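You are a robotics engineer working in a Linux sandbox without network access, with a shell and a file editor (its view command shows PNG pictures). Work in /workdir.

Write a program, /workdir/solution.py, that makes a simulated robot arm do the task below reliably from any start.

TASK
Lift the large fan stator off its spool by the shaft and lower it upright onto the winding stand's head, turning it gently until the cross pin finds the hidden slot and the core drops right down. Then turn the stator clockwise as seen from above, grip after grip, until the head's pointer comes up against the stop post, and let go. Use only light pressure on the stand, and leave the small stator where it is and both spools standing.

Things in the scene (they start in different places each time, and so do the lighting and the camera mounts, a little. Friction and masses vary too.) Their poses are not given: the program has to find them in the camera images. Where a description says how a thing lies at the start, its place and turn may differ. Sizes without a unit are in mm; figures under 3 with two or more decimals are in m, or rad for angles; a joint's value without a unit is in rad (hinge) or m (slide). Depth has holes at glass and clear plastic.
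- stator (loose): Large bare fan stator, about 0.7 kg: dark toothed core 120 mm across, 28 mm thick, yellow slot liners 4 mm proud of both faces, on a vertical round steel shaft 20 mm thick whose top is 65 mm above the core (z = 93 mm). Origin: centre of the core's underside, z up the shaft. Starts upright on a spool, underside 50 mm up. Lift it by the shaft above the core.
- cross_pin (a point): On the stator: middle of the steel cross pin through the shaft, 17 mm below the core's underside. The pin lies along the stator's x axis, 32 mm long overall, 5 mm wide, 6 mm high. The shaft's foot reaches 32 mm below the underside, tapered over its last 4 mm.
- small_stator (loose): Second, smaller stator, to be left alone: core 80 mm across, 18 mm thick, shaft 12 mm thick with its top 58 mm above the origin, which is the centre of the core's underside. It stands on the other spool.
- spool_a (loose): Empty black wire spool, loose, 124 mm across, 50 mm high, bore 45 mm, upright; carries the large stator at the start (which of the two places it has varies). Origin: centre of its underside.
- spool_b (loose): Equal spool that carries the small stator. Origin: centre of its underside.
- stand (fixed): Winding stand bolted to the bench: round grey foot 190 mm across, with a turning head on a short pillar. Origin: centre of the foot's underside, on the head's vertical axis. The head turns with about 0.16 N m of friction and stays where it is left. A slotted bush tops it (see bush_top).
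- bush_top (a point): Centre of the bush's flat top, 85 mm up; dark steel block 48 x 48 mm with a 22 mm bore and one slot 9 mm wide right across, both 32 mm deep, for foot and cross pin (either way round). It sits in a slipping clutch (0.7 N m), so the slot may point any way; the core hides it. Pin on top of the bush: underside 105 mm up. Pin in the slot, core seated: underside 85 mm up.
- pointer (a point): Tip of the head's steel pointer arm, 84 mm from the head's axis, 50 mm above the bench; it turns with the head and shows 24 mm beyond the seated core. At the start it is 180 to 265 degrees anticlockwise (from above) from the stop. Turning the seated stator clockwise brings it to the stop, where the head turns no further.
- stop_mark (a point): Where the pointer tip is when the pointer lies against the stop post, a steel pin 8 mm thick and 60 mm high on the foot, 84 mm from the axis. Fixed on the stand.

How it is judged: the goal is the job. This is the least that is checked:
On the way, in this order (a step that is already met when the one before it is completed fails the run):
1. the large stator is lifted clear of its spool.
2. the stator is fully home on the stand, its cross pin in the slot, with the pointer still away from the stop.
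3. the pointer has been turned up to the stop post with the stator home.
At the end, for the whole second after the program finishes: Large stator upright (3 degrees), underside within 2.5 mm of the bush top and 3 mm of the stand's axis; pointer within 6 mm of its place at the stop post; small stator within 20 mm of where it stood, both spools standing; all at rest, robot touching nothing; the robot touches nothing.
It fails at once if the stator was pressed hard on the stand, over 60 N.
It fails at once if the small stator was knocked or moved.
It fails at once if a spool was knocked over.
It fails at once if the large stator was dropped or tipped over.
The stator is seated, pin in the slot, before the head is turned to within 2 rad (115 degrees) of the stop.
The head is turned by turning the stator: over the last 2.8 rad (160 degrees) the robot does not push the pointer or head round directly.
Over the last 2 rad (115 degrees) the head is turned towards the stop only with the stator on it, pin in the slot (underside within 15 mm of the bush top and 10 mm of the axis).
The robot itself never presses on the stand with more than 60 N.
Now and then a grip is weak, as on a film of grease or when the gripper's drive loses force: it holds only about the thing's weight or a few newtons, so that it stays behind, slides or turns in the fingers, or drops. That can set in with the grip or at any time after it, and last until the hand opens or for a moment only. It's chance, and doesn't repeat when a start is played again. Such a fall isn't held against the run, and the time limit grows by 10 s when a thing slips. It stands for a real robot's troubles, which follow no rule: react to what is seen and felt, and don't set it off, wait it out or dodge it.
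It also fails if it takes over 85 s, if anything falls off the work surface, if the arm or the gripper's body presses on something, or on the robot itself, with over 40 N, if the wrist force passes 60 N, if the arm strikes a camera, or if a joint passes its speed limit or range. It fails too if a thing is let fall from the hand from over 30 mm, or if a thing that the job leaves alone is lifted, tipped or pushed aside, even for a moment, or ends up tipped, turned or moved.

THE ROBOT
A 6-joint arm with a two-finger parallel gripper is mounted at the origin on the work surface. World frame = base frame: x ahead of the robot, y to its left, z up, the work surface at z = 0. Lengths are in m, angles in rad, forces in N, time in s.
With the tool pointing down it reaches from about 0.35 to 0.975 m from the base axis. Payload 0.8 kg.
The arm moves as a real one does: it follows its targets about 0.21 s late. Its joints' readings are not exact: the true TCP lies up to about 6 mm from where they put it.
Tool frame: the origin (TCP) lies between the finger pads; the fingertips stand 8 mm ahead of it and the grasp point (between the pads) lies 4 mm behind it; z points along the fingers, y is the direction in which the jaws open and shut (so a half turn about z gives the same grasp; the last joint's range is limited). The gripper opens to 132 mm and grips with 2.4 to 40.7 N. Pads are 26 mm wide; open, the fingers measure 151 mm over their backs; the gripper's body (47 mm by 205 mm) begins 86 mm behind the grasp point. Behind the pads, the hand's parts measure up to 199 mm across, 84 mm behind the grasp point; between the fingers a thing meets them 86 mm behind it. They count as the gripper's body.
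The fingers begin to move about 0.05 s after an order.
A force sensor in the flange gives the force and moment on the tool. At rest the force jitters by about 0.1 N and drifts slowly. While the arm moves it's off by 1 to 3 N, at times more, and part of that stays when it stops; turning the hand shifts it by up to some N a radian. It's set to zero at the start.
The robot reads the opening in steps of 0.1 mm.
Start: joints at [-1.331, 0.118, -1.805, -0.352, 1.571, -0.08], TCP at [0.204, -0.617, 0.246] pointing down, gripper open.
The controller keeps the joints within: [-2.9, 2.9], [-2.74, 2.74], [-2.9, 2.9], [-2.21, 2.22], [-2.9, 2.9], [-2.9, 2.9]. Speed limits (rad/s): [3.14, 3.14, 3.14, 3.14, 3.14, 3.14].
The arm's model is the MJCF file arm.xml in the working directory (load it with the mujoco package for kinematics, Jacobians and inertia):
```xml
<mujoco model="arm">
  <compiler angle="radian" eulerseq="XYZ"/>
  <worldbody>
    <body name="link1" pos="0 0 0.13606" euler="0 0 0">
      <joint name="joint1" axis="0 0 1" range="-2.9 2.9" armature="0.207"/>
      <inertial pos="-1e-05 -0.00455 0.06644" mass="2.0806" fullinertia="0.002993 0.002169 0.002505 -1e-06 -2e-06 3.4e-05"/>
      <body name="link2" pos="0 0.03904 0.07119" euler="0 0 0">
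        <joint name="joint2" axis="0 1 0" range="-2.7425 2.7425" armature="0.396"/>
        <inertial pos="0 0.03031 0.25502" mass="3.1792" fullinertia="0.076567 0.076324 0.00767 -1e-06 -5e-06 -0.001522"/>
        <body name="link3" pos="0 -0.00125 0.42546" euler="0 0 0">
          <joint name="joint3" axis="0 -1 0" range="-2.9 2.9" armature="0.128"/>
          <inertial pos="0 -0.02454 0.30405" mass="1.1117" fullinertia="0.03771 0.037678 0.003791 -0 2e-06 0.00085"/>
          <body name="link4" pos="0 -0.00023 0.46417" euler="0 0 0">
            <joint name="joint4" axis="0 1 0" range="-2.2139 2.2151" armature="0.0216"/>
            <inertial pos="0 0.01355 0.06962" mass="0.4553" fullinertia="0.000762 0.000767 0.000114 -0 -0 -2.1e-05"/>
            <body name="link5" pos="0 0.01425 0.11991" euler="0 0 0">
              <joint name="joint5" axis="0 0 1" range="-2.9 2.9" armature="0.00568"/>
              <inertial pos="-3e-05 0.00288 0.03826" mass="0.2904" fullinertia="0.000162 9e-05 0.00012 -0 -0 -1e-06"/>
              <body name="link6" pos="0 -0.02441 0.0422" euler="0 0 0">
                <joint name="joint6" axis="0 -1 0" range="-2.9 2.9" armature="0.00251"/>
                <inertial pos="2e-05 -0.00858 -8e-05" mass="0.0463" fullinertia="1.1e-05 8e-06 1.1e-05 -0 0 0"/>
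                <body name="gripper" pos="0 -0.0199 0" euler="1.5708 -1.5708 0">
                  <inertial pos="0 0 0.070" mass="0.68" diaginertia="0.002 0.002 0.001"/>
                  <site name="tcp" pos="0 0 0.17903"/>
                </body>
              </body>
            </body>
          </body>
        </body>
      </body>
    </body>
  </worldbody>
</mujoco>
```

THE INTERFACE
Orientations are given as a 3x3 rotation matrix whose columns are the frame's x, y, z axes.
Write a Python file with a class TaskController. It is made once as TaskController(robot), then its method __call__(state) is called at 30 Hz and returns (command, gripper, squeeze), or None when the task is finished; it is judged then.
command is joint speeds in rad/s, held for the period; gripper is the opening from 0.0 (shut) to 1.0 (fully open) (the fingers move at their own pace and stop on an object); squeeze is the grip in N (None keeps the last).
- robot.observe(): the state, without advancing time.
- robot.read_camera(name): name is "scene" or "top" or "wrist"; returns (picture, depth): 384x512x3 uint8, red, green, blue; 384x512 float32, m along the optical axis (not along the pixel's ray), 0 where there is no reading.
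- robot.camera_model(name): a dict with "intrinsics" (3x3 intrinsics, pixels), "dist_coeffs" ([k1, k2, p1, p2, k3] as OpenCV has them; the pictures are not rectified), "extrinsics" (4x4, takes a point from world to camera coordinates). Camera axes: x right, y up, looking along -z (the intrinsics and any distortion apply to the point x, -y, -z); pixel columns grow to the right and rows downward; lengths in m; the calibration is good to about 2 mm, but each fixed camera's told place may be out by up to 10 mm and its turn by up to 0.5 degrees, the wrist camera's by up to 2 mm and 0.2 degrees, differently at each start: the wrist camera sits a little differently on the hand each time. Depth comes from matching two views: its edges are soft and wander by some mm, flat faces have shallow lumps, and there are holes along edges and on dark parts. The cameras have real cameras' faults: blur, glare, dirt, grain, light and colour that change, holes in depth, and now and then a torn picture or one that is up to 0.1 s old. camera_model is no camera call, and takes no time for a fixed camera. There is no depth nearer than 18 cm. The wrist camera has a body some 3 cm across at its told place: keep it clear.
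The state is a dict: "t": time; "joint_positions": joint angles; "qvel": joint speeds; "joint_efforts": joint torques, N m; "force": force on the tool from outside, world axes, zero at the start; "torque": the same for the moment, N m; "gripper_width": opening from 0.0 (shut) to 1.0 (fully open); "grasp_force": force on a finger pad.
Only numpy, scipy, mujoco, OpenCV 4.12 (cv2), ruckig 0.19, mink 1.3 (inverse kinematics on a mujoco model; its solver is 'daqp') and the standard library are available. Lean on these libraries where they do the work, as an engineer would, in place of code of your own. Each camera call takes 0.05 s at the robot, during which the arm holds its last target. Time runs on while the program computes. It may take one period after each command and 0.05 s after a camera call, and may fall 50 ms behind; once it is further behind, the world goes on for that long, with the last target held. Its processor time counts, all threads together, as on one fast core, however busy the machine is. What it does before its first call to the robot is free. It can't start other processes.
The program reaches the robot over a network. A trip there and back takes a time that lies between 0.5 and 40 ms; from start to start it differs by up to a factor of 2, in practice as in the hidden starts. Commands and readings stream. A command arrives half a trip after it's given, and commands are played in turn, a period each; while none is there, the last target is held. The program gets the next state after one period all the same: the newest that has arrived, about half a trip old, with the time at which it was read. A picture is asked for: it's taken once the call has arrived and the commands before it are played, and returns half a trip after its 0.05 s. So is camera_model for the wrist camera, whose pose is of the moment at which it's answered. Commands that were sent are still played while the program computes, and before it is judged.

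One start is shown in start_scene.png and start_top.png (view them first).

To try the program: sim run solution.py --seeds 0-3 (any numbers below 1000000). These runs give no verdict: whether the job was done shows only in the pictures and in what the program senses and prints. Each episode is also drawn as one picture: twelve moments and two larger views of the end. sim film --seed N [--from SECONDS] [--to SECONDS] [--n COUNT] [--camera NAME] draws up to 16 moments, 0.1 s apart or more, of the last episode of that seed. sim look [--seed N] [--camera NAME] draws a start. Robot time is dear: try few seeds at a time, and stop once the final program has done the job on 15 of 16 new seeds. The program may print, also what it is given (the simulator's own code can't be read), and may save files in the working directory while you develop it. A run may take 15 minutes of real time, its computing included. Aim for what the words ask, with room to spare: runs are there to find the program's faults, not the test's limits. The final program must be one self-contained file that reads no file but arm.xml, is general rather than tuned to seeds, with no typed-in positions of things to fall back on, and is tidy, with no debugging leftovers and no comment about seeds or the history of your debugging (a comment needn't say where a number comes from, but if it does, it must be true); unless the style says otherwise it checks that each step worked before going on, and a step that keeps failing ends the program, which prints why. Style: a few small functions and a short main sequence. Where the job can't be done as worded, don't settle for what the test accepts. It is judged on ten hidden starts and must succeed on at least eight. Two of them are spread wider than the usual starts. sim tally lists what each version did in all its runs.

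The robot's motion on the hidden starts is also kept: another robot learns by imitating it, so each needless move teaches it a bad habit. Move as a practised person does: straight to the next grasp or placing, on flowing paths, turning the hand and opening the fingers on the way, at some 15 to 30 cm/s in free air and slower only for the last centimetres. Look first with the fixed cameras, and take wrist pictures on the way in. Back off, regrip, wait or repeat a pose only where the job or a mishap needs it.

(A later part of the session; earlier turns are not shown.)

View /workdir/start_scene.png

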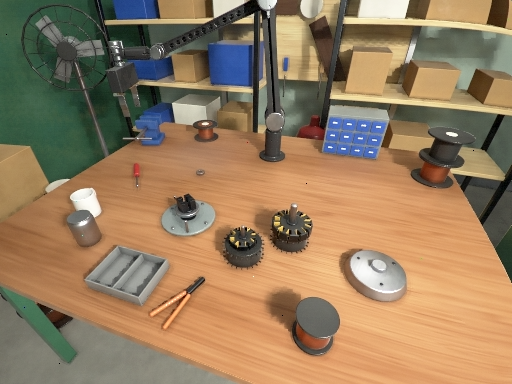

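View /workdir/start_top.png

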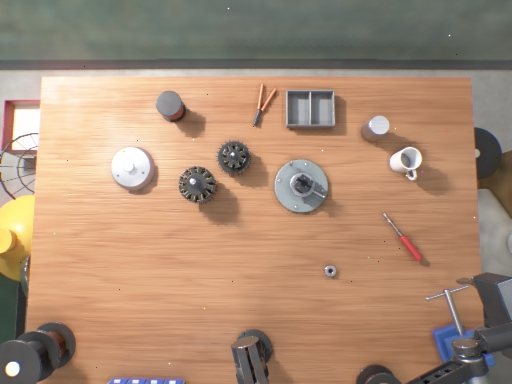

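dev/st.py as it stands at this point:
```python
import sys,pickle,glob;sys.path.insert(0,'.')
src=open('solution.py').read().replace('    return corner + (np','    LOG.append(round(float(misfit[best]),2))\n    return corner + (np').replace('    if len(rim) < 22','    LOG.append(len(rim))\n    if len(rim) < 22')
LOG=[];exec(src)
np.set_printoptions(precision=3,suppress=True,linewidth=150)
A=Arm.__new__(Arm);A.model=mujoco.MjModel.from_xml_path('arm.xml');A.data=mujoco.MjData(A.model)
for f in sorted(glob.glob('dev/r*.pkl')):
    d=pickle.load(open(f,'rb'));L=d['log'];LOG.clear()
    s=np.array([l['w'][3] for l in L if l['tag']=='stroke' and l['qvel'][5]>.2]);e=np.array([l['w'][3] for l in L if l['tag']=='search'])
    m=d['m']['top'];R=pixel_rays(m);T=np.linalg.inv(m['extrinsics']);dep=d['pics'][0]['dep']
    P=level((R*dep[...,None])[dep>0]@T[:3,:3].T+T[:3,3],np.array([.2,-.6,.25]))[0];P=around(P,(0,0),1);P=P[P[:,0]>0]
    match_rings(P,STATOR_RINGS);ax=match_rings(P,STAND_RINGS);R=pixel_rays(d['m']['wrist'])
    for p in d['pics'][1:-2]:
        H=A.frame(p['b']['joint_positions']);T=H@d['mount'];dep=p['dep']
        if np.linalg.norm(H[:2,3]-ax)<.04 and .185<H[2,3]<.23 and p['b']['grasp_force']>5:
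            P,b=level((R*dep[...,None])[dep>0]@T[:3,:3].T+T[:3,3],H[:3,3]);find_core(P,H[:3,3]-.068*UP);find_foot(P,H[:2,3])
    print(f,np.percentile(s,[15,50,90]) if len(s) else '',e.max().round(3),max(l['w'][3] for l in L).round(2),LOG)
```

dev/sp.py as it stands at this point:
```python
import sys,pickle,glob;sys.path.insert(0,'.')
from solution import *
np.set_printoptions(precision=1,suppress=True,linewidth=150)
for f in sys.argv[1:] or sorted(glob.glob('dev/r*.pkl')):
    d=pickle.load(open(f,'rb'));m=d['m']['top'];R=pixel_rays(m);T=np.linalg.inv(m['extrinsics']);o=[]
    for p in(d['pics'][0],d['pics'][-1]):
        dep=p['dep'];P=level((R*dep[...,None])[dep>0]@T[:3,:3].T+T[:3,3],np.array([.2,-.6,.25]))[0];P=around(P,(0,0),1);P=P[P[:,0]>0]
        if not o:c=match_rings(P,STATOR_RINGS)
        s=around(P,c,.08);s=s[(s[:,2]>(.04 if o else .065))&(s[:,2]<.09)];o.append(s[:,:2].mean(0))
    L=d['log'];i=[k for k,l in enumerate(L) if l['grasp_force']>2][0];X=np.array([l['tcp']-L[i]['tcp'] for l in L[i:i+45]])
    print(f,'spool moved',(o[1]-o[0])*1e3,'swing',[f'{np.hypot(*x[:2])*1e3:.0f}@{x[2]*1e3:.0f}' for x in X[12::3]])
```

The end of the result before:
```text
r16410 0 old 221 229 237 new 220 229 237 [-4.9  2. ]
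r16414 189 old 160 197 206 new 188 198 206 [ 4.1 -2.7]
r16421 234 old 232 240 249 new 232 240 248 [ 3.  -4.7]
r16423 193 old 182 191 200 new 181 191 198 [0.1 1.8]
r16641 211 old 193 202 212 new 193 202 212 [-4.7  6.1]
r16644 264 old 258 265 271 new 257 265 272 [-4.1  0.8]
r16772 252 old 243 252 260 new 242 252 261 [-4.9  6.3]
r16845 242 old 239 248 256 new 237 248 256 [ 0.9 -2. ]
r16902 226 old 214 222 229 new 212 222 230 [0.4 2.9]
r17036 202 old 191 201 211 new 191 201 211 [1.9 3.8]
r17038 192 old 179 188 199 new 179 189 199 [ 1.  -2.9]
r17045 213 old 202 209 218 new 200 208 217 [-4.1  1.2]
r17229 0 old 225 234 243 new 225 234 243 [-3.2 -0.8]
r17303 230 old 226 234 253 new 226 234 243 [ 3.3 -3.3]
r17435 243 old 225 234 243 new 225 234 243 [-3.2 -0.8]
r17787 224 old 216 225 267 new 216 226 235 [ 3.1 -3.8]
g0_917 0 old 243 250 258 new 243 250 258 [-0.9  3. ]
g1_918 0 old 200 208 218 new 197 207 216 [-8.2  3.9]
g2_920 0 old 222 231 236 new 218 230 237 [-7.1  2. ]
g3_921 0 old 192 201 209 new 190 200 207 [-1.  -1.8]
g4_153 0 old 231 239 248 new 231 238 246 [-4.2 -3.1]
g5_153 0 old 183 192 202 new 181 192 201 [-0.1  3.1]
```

```bash
cd /workdir; sim run solution.py --seeds 200-207 | grep -v -e drawn -e printed
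```

```text
seed 200: ran (21.75 s, 0.42 s of it while the program computed)
  peaks (forces smoothed over 0.04 s; joint_speed as a share of its limit): {'wrist_N': 10.15, 'joint_speed': 0.45}
    head blocked after 232 of 226 degrees
    done
seed 201: ran (30.52 s, 0.35 s of it while the program computed)
  peaks (forces smoothed over 0.04 s; joint_speed as a share of its limit): {'wrist_N': 8.93, 'joint_speed': 0.62}
    the shaft turns in the fingers: gripping again
    the shaft turns in the fingers: gripping again
    head blocked after 240 of 235 degrees
    done
seed 202: ran (20.36 s, 0.37 s of it while the program computed)
  peaks (forces smoothed over 0.04 s; joint_speed as a share of its limit): {'wrist_N': 13.08, 'joint_speed': 0.44}
    head blocked after 209 of 216 degrees
    done
seed 203: ran (23.22 s, 0.35 s of it while the program computed)
  peaks (forces smoothed over 0.04 s; joint_speed as a share of its limit): {'wrist_N': 12.9, 'joint_speed': 0.45}
    head blocked after 214 of 207 degrees
    done
seed 204: ran (33.13 s, 0.12 s of it while the program computed)
  peaks (forces smoothed over 0.04 s; joint_speed as a share of its limit): {'wrist_N': 10.28, 'joint_speed': 0.62}
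    head blocked after 239 of 189 degrees
    done
seed 205: ran (21.98 s, 0.3 s of it while the program computed)
  peaks (forces smoothed over 0.04 s; joint_speed as a share of its limit): {'wrist_N': 6.97, 'joint_speed': 0.45}
    head blocked after 219 of 213 degrees
    done
seed 206: ran (22.43 s, 0.2 s of it while the program computed)
  peaks (forces smoothed over 0.04 s; joint_speed as a share of its limit): {'wrist_N': 10.18, 'joint_speed': 0.45}
    head blocked after 257 of 257 degrees
    done
seed 207: ran (28.86 s, 0.13 s of it while the program computed)
  peaks (forces smoothed over 0.04 s; joint_speed as a share of its limit): {'wrist_N': 9.22, 'joint_speed': 0.62}
    the shaft turns in the fingers: gripping again
    head blocked after 250 of 250 degrees
    done
8 run
```

```bash
cd /workdir; for s in 201 204 207; do cp pics/film_*_$s.png dev/keep_$s.png; done; sim film --seed 204 --from 15 --to 33 --n 16 --camera wrist | tee /tmp/o; cp $(awk '{print $2}' /tmp/o) dev/c.png; sim film --seed 201 --from 14 --to 30 --n 16 --camera wrist | tee /tmp/o; cp $(awk '{print $2}' /tmp/o) dev/d.png;  sim film --seed 207 --from 14 --to 28 --n 16 --camera wrist | tee /tmp/o; cp $(awk '{print $2}' /tmp/o) dev/e.png; (cat solution.py dev/wrap.py dev/fault.py; echo "FAULTS=[]") > dev/runA.py; sim run dev/runA.py --seeds 201,204,207 | grep -v held
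```

View /workdir/dev/c.png

View /workdir/dev/d.png

```text
picture: /workdir/pics/part_5_204.png
picture: /workdir/pics/part_6_201.png
picture: /workdir/pics/part_7_207.png
seed 201: ran (27.1 s, 0.22 s of it while the program computed)
  peaks (forces smoothed over 0.04 s; joint_speed as a share of its limit): {'wrist_N': 8.55, 'joint_speed': 0.72}
  printed:
    head blocked after 240 of 230 degrees
    CHECK core-axis [0.0009 0.    ] 0.08463763275134038 pointer -20.0 post -25.0
    done
    dev/r18056_25502.pkl
seed 204: ran (28.12 s, 0.13 s of it while the program computed)
  peaks (forces smoothed over 0.04 s; joint_speed as a share of its limit): {'wrist_N': 10.39, 'joint_speed': 0.71}
  printed:
    head blocked after 185 of 189 degrees
    CHECK core-axis [-0.0001  0.0007] 0.08515539888897566 pointer -36.0 post -41.0
    done
    dev/r18056_25503.pkl
seed 207: ran (28.81 s, 0.13 s of it while the program computed)
  peaks (forces smoothed over 0.04 s; joint_speed as a share of its limit): {'wrist_N': 11.32, 'joint_speed': 0.73}
  printed:
    head blocked after 251 of 250 degrees
    CHECK core-axis [0.0008 0.0001] 0.0848072544684024 pointer -1.0 post -5.0
    done
    dev/r18057_25504.pkl
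seed 201 drawn, picture: /workdir/pics/film_51_201.png
seed 204 drawn, picture: /workdir/pics/film_51_204.png
seed 207 drawn, picture: /workdir/pics/film_51_207.png
3 run
```

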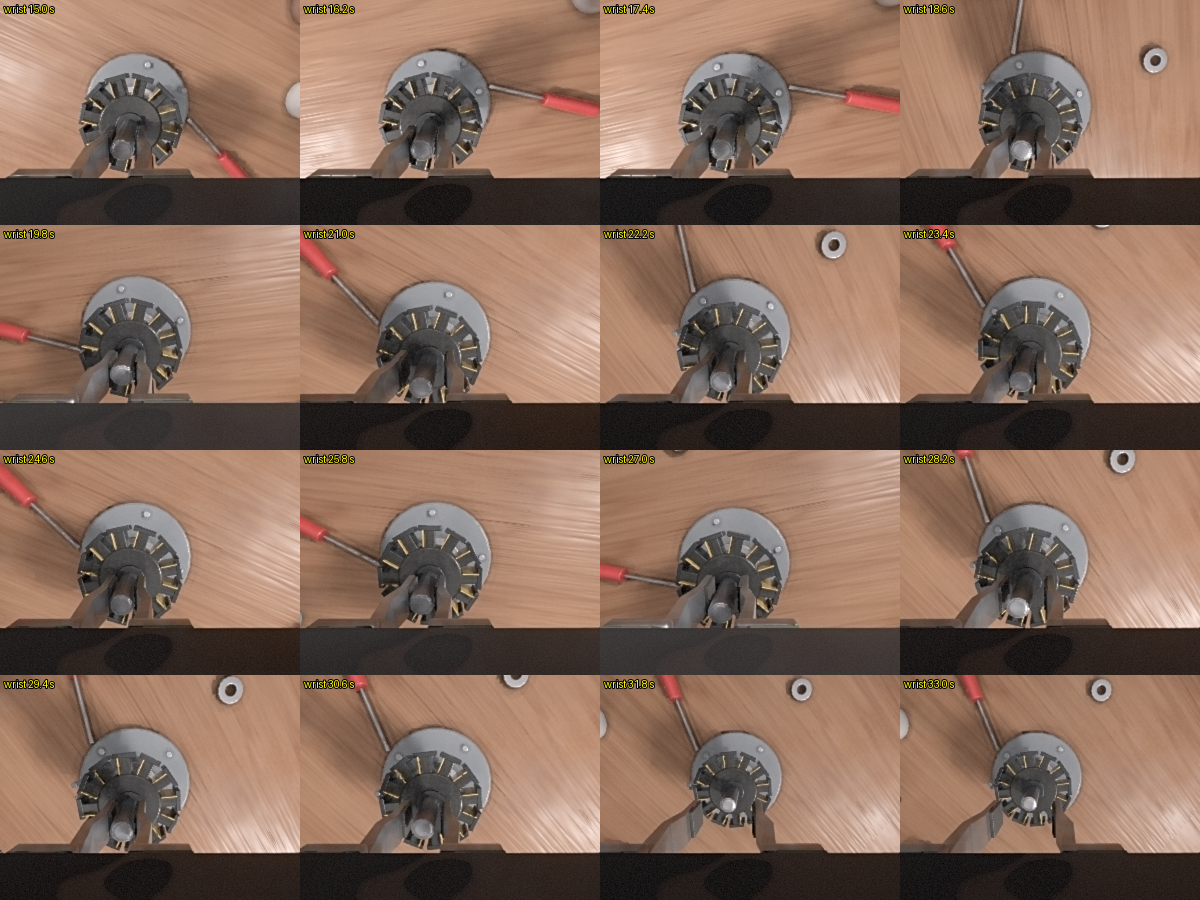

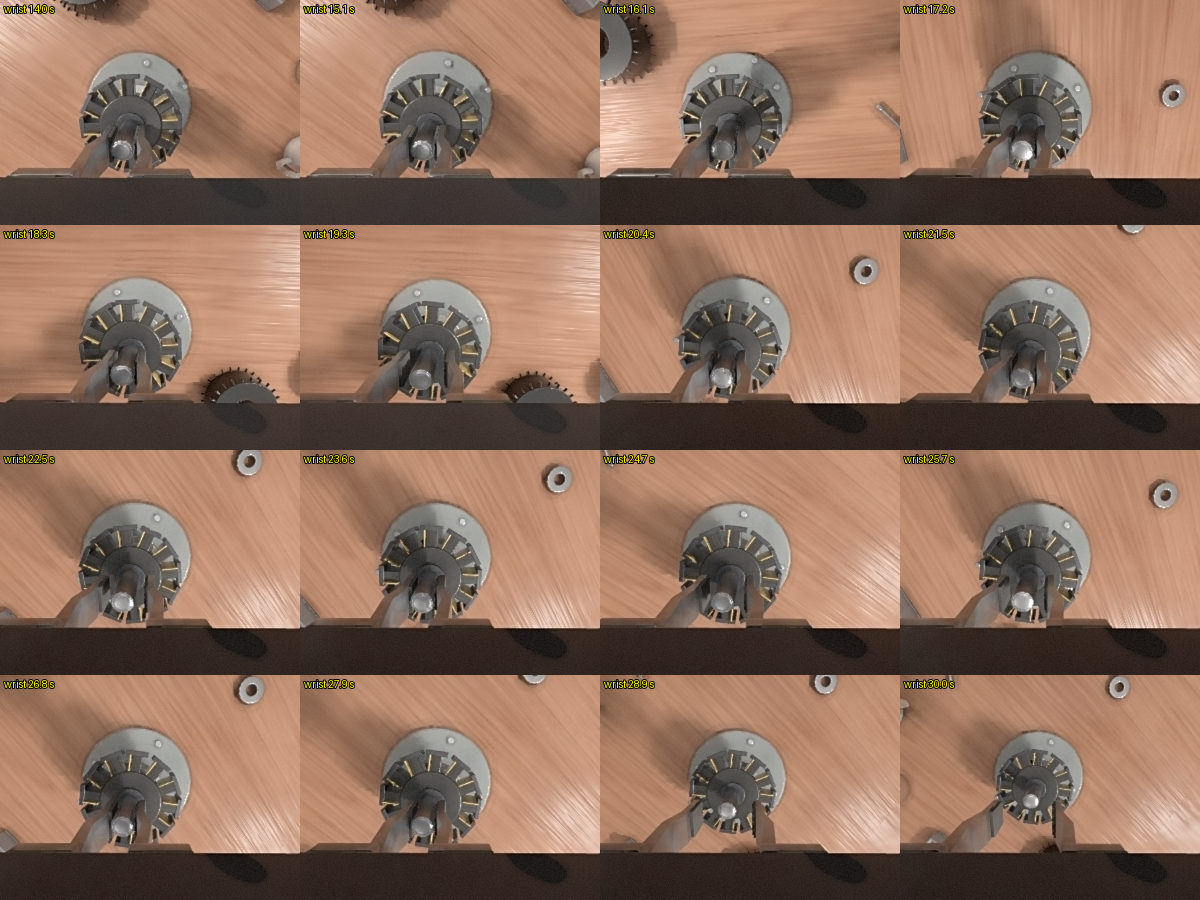

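```bash
cd /workdir; python dev/st.py | tail -4; sim run solution.py --seeds 208-215 | grep -v -e drawn -e printed; python - <<'E'
import cv2,glob,numpy as np
V=[]
for s in range(200,216):
    im=cv2.imread(f'dev/keep_{s}.png' if s in(201,204,207) else sorted(glob.glob(f'pics/film_*_{s}.png'))[-1])
    t=np.hstack([im[760:1040,150:400],im[745:1025,700:1090]]).copy();cv2.putText(t,str(s),(4,20),0,.7,(0,255,255),2);V.append(t)
V+=[0*V[0]]*2
cv2.imwrite('dev/a.png',np.vstack([np.hstack(V[i:i+3]) for i in range(0,18,3)]))
E
sim tally | tail -40; tail -42 solution.py
```

View /workdir/dev/a.png

```text
dev/r16902_18301.pkl [0.183 0.209 0.22 ] 0.046 0.6 [0.18, 0.13, 66, 47, 71, 49, 63, 44, 65, 51]
dev/r17036_20555.pkl [0.169 0.205 0.213] -0.01 0.52 [0.2, 0.1, 71, 45, 67, 50]
dev/r17038_20558.pkl [0.16  0.18  0.195] 0.047 0.64 [0.21, 0.13, 72, 45, 75, 49]
dev/r17045_20557.pkl [0.171 0.207 0.221] 0.04 0.62 [0.2, 0.12, 72, 44, 66, 49]
seed 208: ran (27.71 s, 0.28 s of it while the program computed)
  peaks (forces smoothed over 0.04 s; joint_speed as a share of its limit): {'wrist_N': 7.07, 'joint_speed': 0.72}
    head blocked after 259 of 256 degrees
    done
seed 209: ran (26.19 s, 0.23 s of it while the program computed)
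  peaks (forces smoothed over 0.04 s; joint_speed as a share of its limit): {'wrist_N': 9.46, 'joint_speed': 0.62}
    head blocked after 197 of 195 degrees
    done
seed 210: ran (21.62 s, 0.29 s of it while the program computed)
  peaks (forces smoothed over 0.04 s; joint_speed as a share of its limit): {'wrist_N': 13.11, 'joint_speed': 0.45}
    head blocked after 187 of 187 degrees
    done
seed 211: ran (23.72 s, 0.29 s of it while the program computed)
  peaks (forces smoothed over 0.04 s; joint_speed as a share of its limit): {'wrist_N': 10.53, 'joint_speed': 0.48}
    head blocked after 215 of 210 degrees
    done
seed 212: ran (21.87 s, 0.11 s of it while the program computed)
  peaks (forces smoothed over 0.04 s; joint_speed as a share of its limit): {'wrist_N': 16.16, 'joint_speed': 0.45}
    head blocked after 199 of 202 degrees
    done
seed 213: ran (21.94 s, 0.19 s of it while the program computed)
  peaks (forces smoothed over 0.04 s; joint_speed as a share of its limit): {'wrist_N': 10.54, 'joint_speed': 0.45}
    head blocked after 217 of 212 degrees
    done
seed 214: ran (27.22 s, 0.14 s of it while the program computed)
  peaks (forces smoothed over 0.04 s; joint_speed as a share of its limit): {'wrist_N': 8.76, 'joint_speed': 0.72}
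    head blocked after 232 of 224 degrees
    done
seed 215: ran (24.89 s, 0.34 s of it while the program computed)
  peaks (forces smoothed over 0.04 s; joint_speed as a share of its limit): {'wrist_N': 9.62, 'joint_speed': 0.62}
    head blocked after 227 of 229 degrees
    done
8 run
versions 1-4: 12 runs
version 5, dev/run.py: 2 runs, on seeds 6-7; peak wrist force 11 N, highest fall 87 mm, largest shift of a thing to be left alone 0 mm
version 6, dev/runA.py: 1 runs, on seeds 8; peak wrist force 13 N, highest fall 0 mm, largest shift of a thing to be left alone 0 mm
version 7, dev/runB.py: 1 runs, on seeds 9; peak wrist force 10 N, highest fall 50 mm, largest shift of a thing to be left alone 0 mm
version 8, dev/runC.py: 1 runs, on seeds 10; peak wrist force 10 N, highest fall 8 mm, largest shift of a thing to be left alone 0 mm
version 9, dev/run.py: 3 runs, on seeds 11-13; peak wrist force 12 N, highest fall 0 mm, largest shift of a thing to be left alone 0 mm
version 10, dev/runA.py: 1 runs, on seeds 14; peak wrist force 10 N, highest fall 0 mm, largest shift of a thing to be left alone 0 mm
version 11, dev/runB.py: 1 runs, on seeds 15; peak wrist force 10 N, highest fall 69 mm, largest shift of a thing to be left alone 0 mm
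version 12, dev/runA.py: 1 runs, on seeds 14; peak wrist force 13 N, highest fall 0 mm, largest shift of a thing to be left alone 0 mm
version 13, solution.py: 16 runs, on seeds 100-115; peak wrist force 15 N, highest fall 0 mm, largest shift of a thing to be left alone 0 mm
version 14, dev/runA.py: 1 runs, on seeds 113; peak wrist force 11 N, highest fall 0 mm, largest shift of a thing to be left alone 0 mm
version 15, solution.py as it stands: 16 runs, on seeds 200-215; peak wrist force 16 N, highest fall 0 mm, largest shift of a thing to be left alone 0 mm
version 16, dev/runA.py: 3 runs, on seeds 201,204,207; peak wrist force 11 N, highest fall 0 mm, largest shift of a thing to be left alone 0 mm
    yield from arm.set_fingers(0.05)
    yield from arm.move(arm.pose[:3] + 0.07 * UP, speed=0.2)
    yield from arm.arrive(0.005)


def job(arm):
    rough, axis, travel = survey(arm)
    origin, shaft = (yield from approach(arm, rough)), UP
    axis += (origin - rough)[:2]  # the top camera's error is much the same at both places
    for _ in range(4):
        try:
            yield from pick(arm, origin, shaft)
            origin, offset = yield from guarded(arm, insert(arm, axis))
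            yield from guarded(arm, seat(arm, origin, offset))
            break
        except Slipped:
            print("the stator slipped out of the hand: looking for it")
            origin, shaft = yield from find_again(arm)
    else:
        raise Failure("the stator keeps slipping out of the hand")
    at_stop = yield from turn_to_stop(arm, travel)
    yield from let_go(arm)
    if not at_stop:
        raise Failure("the stop was not felt where it was seen")


class TaskController:
    def __init__(self, robot):
        self.arm = Arm(robot)
        self.steps = job(self.arm)

    def __call__(self, state):
        self.arm.sense(state)
        try:
            next(self.steps)
        except StopIteration:
            print("done")
            return None
        except Failure as reason:
            print(f"giving up: {reason}")
            return None
        return self.arm.command()
Traceback (most recent call last):
  File "/workdir/dev/st.py", line 16, in <module>
    print(f,np.percentile(s,[15,50,90]) if len(s) else '',e.max().round(3),max(l['w'][3] for l in L).round(2),LOG)
                                                          ~~~~~^^
ValueError: zero-size array to reduction operation maximum which has no identity
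```

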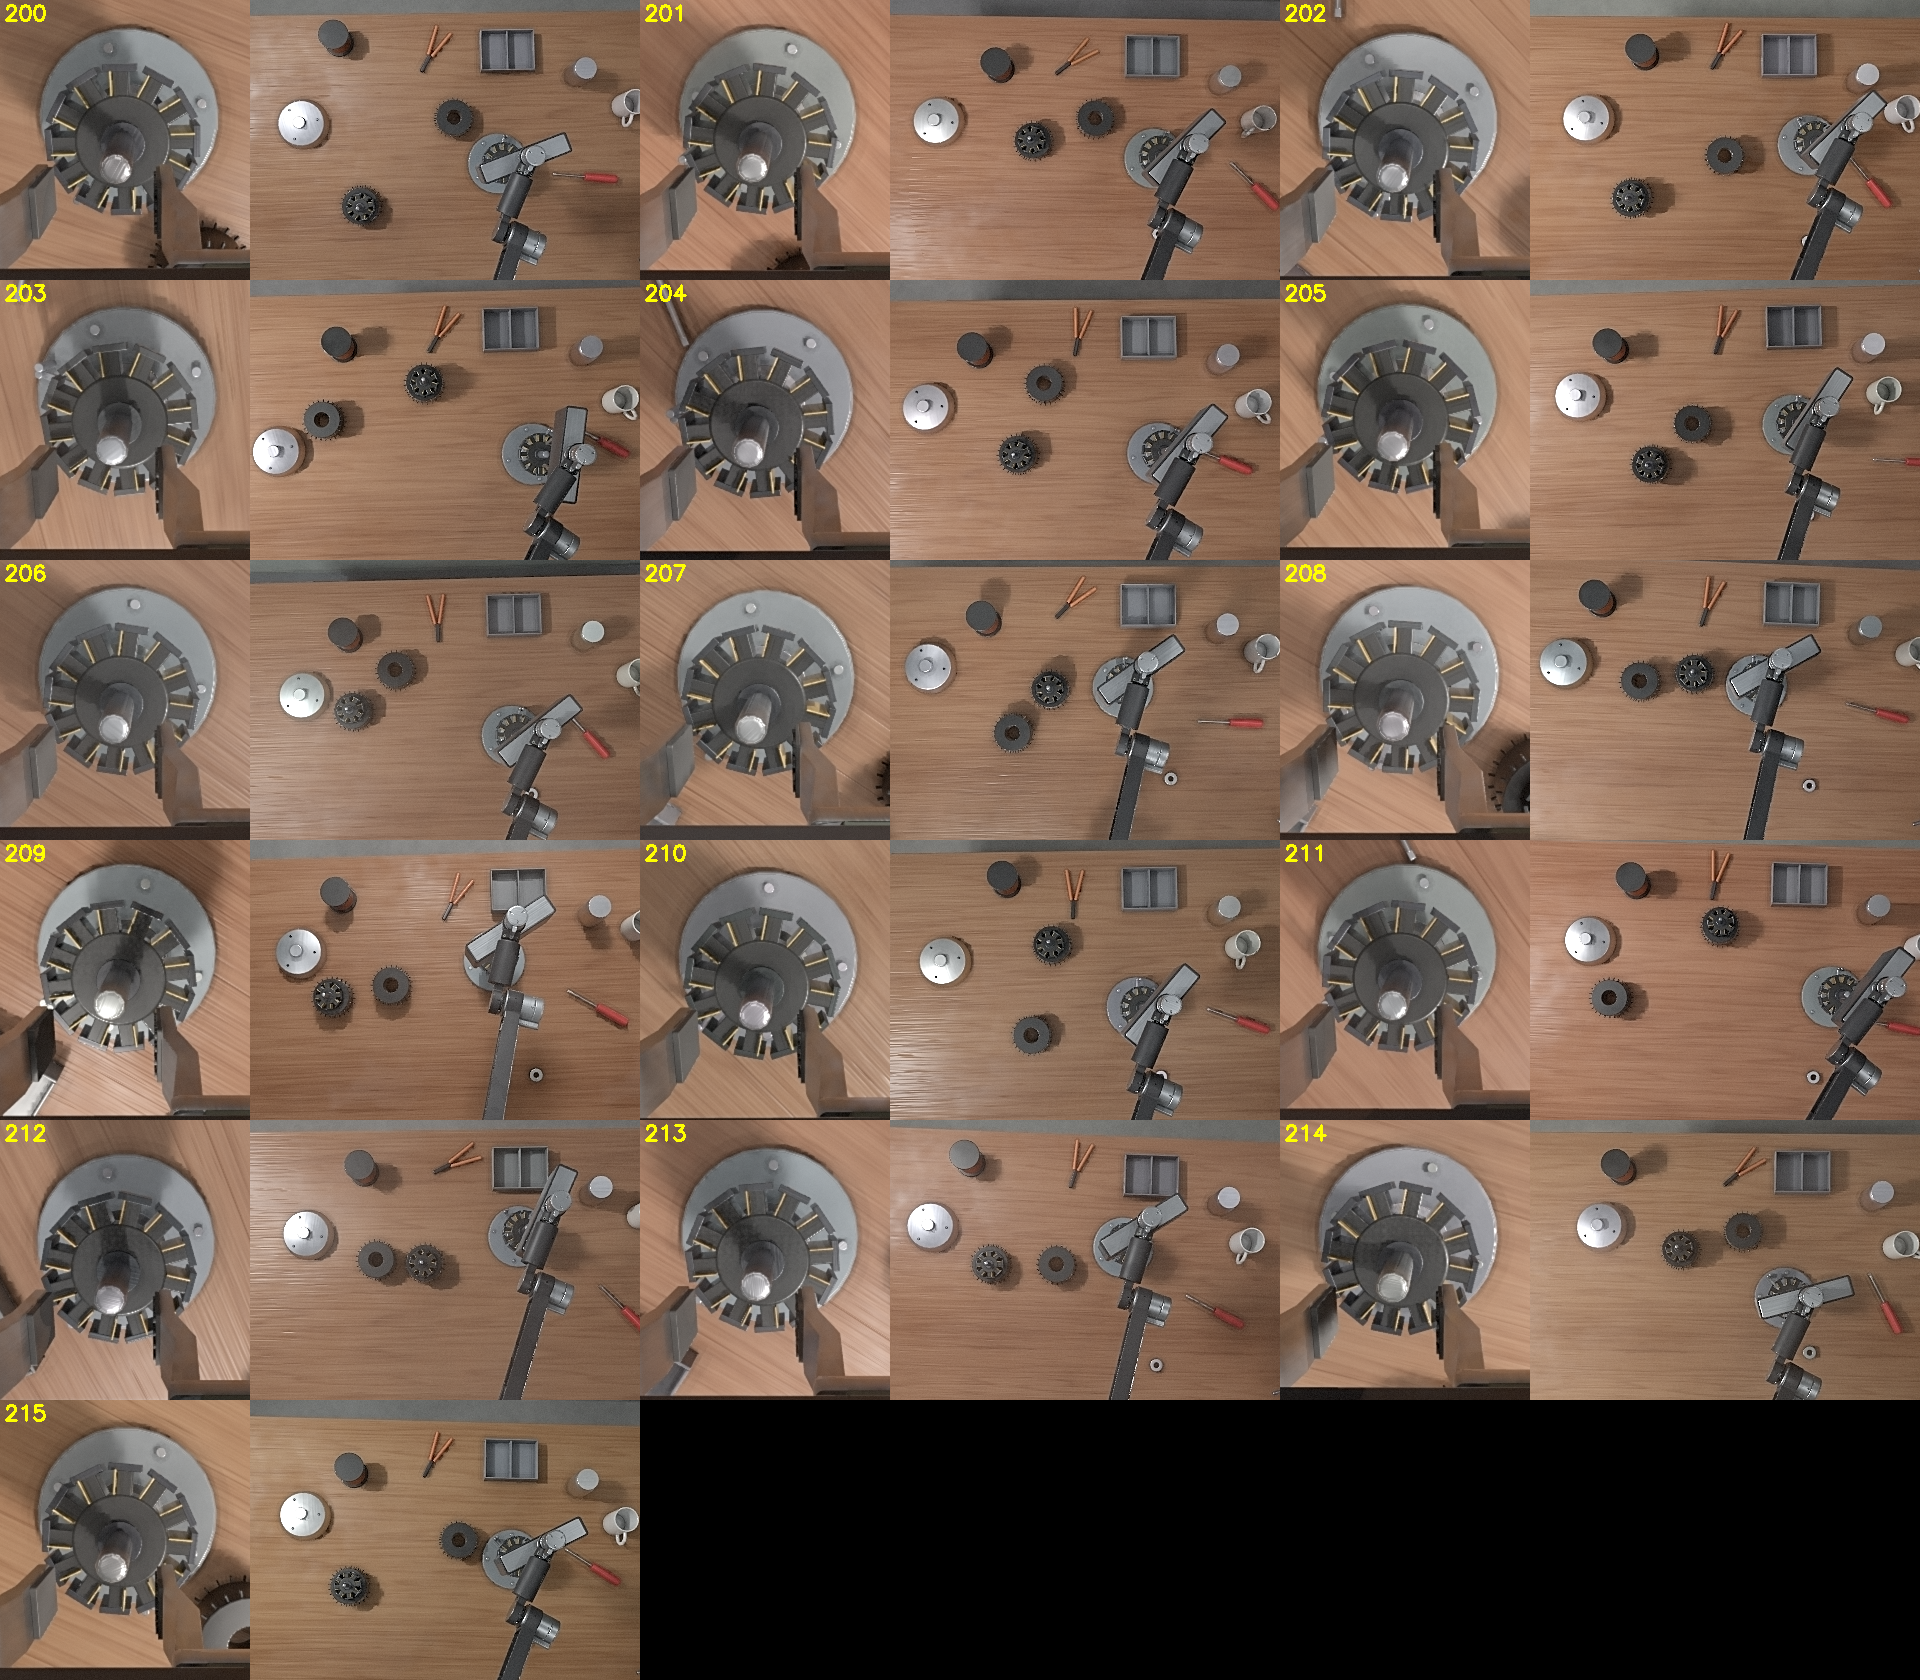

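```bash
cd /workdir; python - <<'E'
import pickle,glob,numpy as np
for f in sorted(glob.glob('dev/r1805*.pkl')):
    L=pickle.load(open(f,'rb'))['log'];s=np.array([l['w'][3] for l in L if l['tag']=='stroke' and l['qvel'][5]>.2]);print(f,np.percentile(s,[5,15,50,90]).round(3))
E
python dev/sp.py dev/r1805*.pkl | cut -c1-55; rm -rf __pycache__; wc -l solution.py; grep -n -i -E "seed|debug|pickle" solution.py
```

```text
dev/r18056_25502.pkl [0.073 0.178 0.204 0.218]
dev/r18056_25503.pkl [0.034 0.158 0.189 0.204]
dev/r18057_25504.pkl [0.162 0.174 0.2   0.212]
dev/r18056_25502.pkl spool moved [0.5 1.3] swing ['0@-0
dev/r18056_25503.pkl spool moved [1.6 2.8] swing ['0@-0
dev/r18057_25504.pkl spool moved [-0.   1.9] swing ['1@
563 solution.py
```

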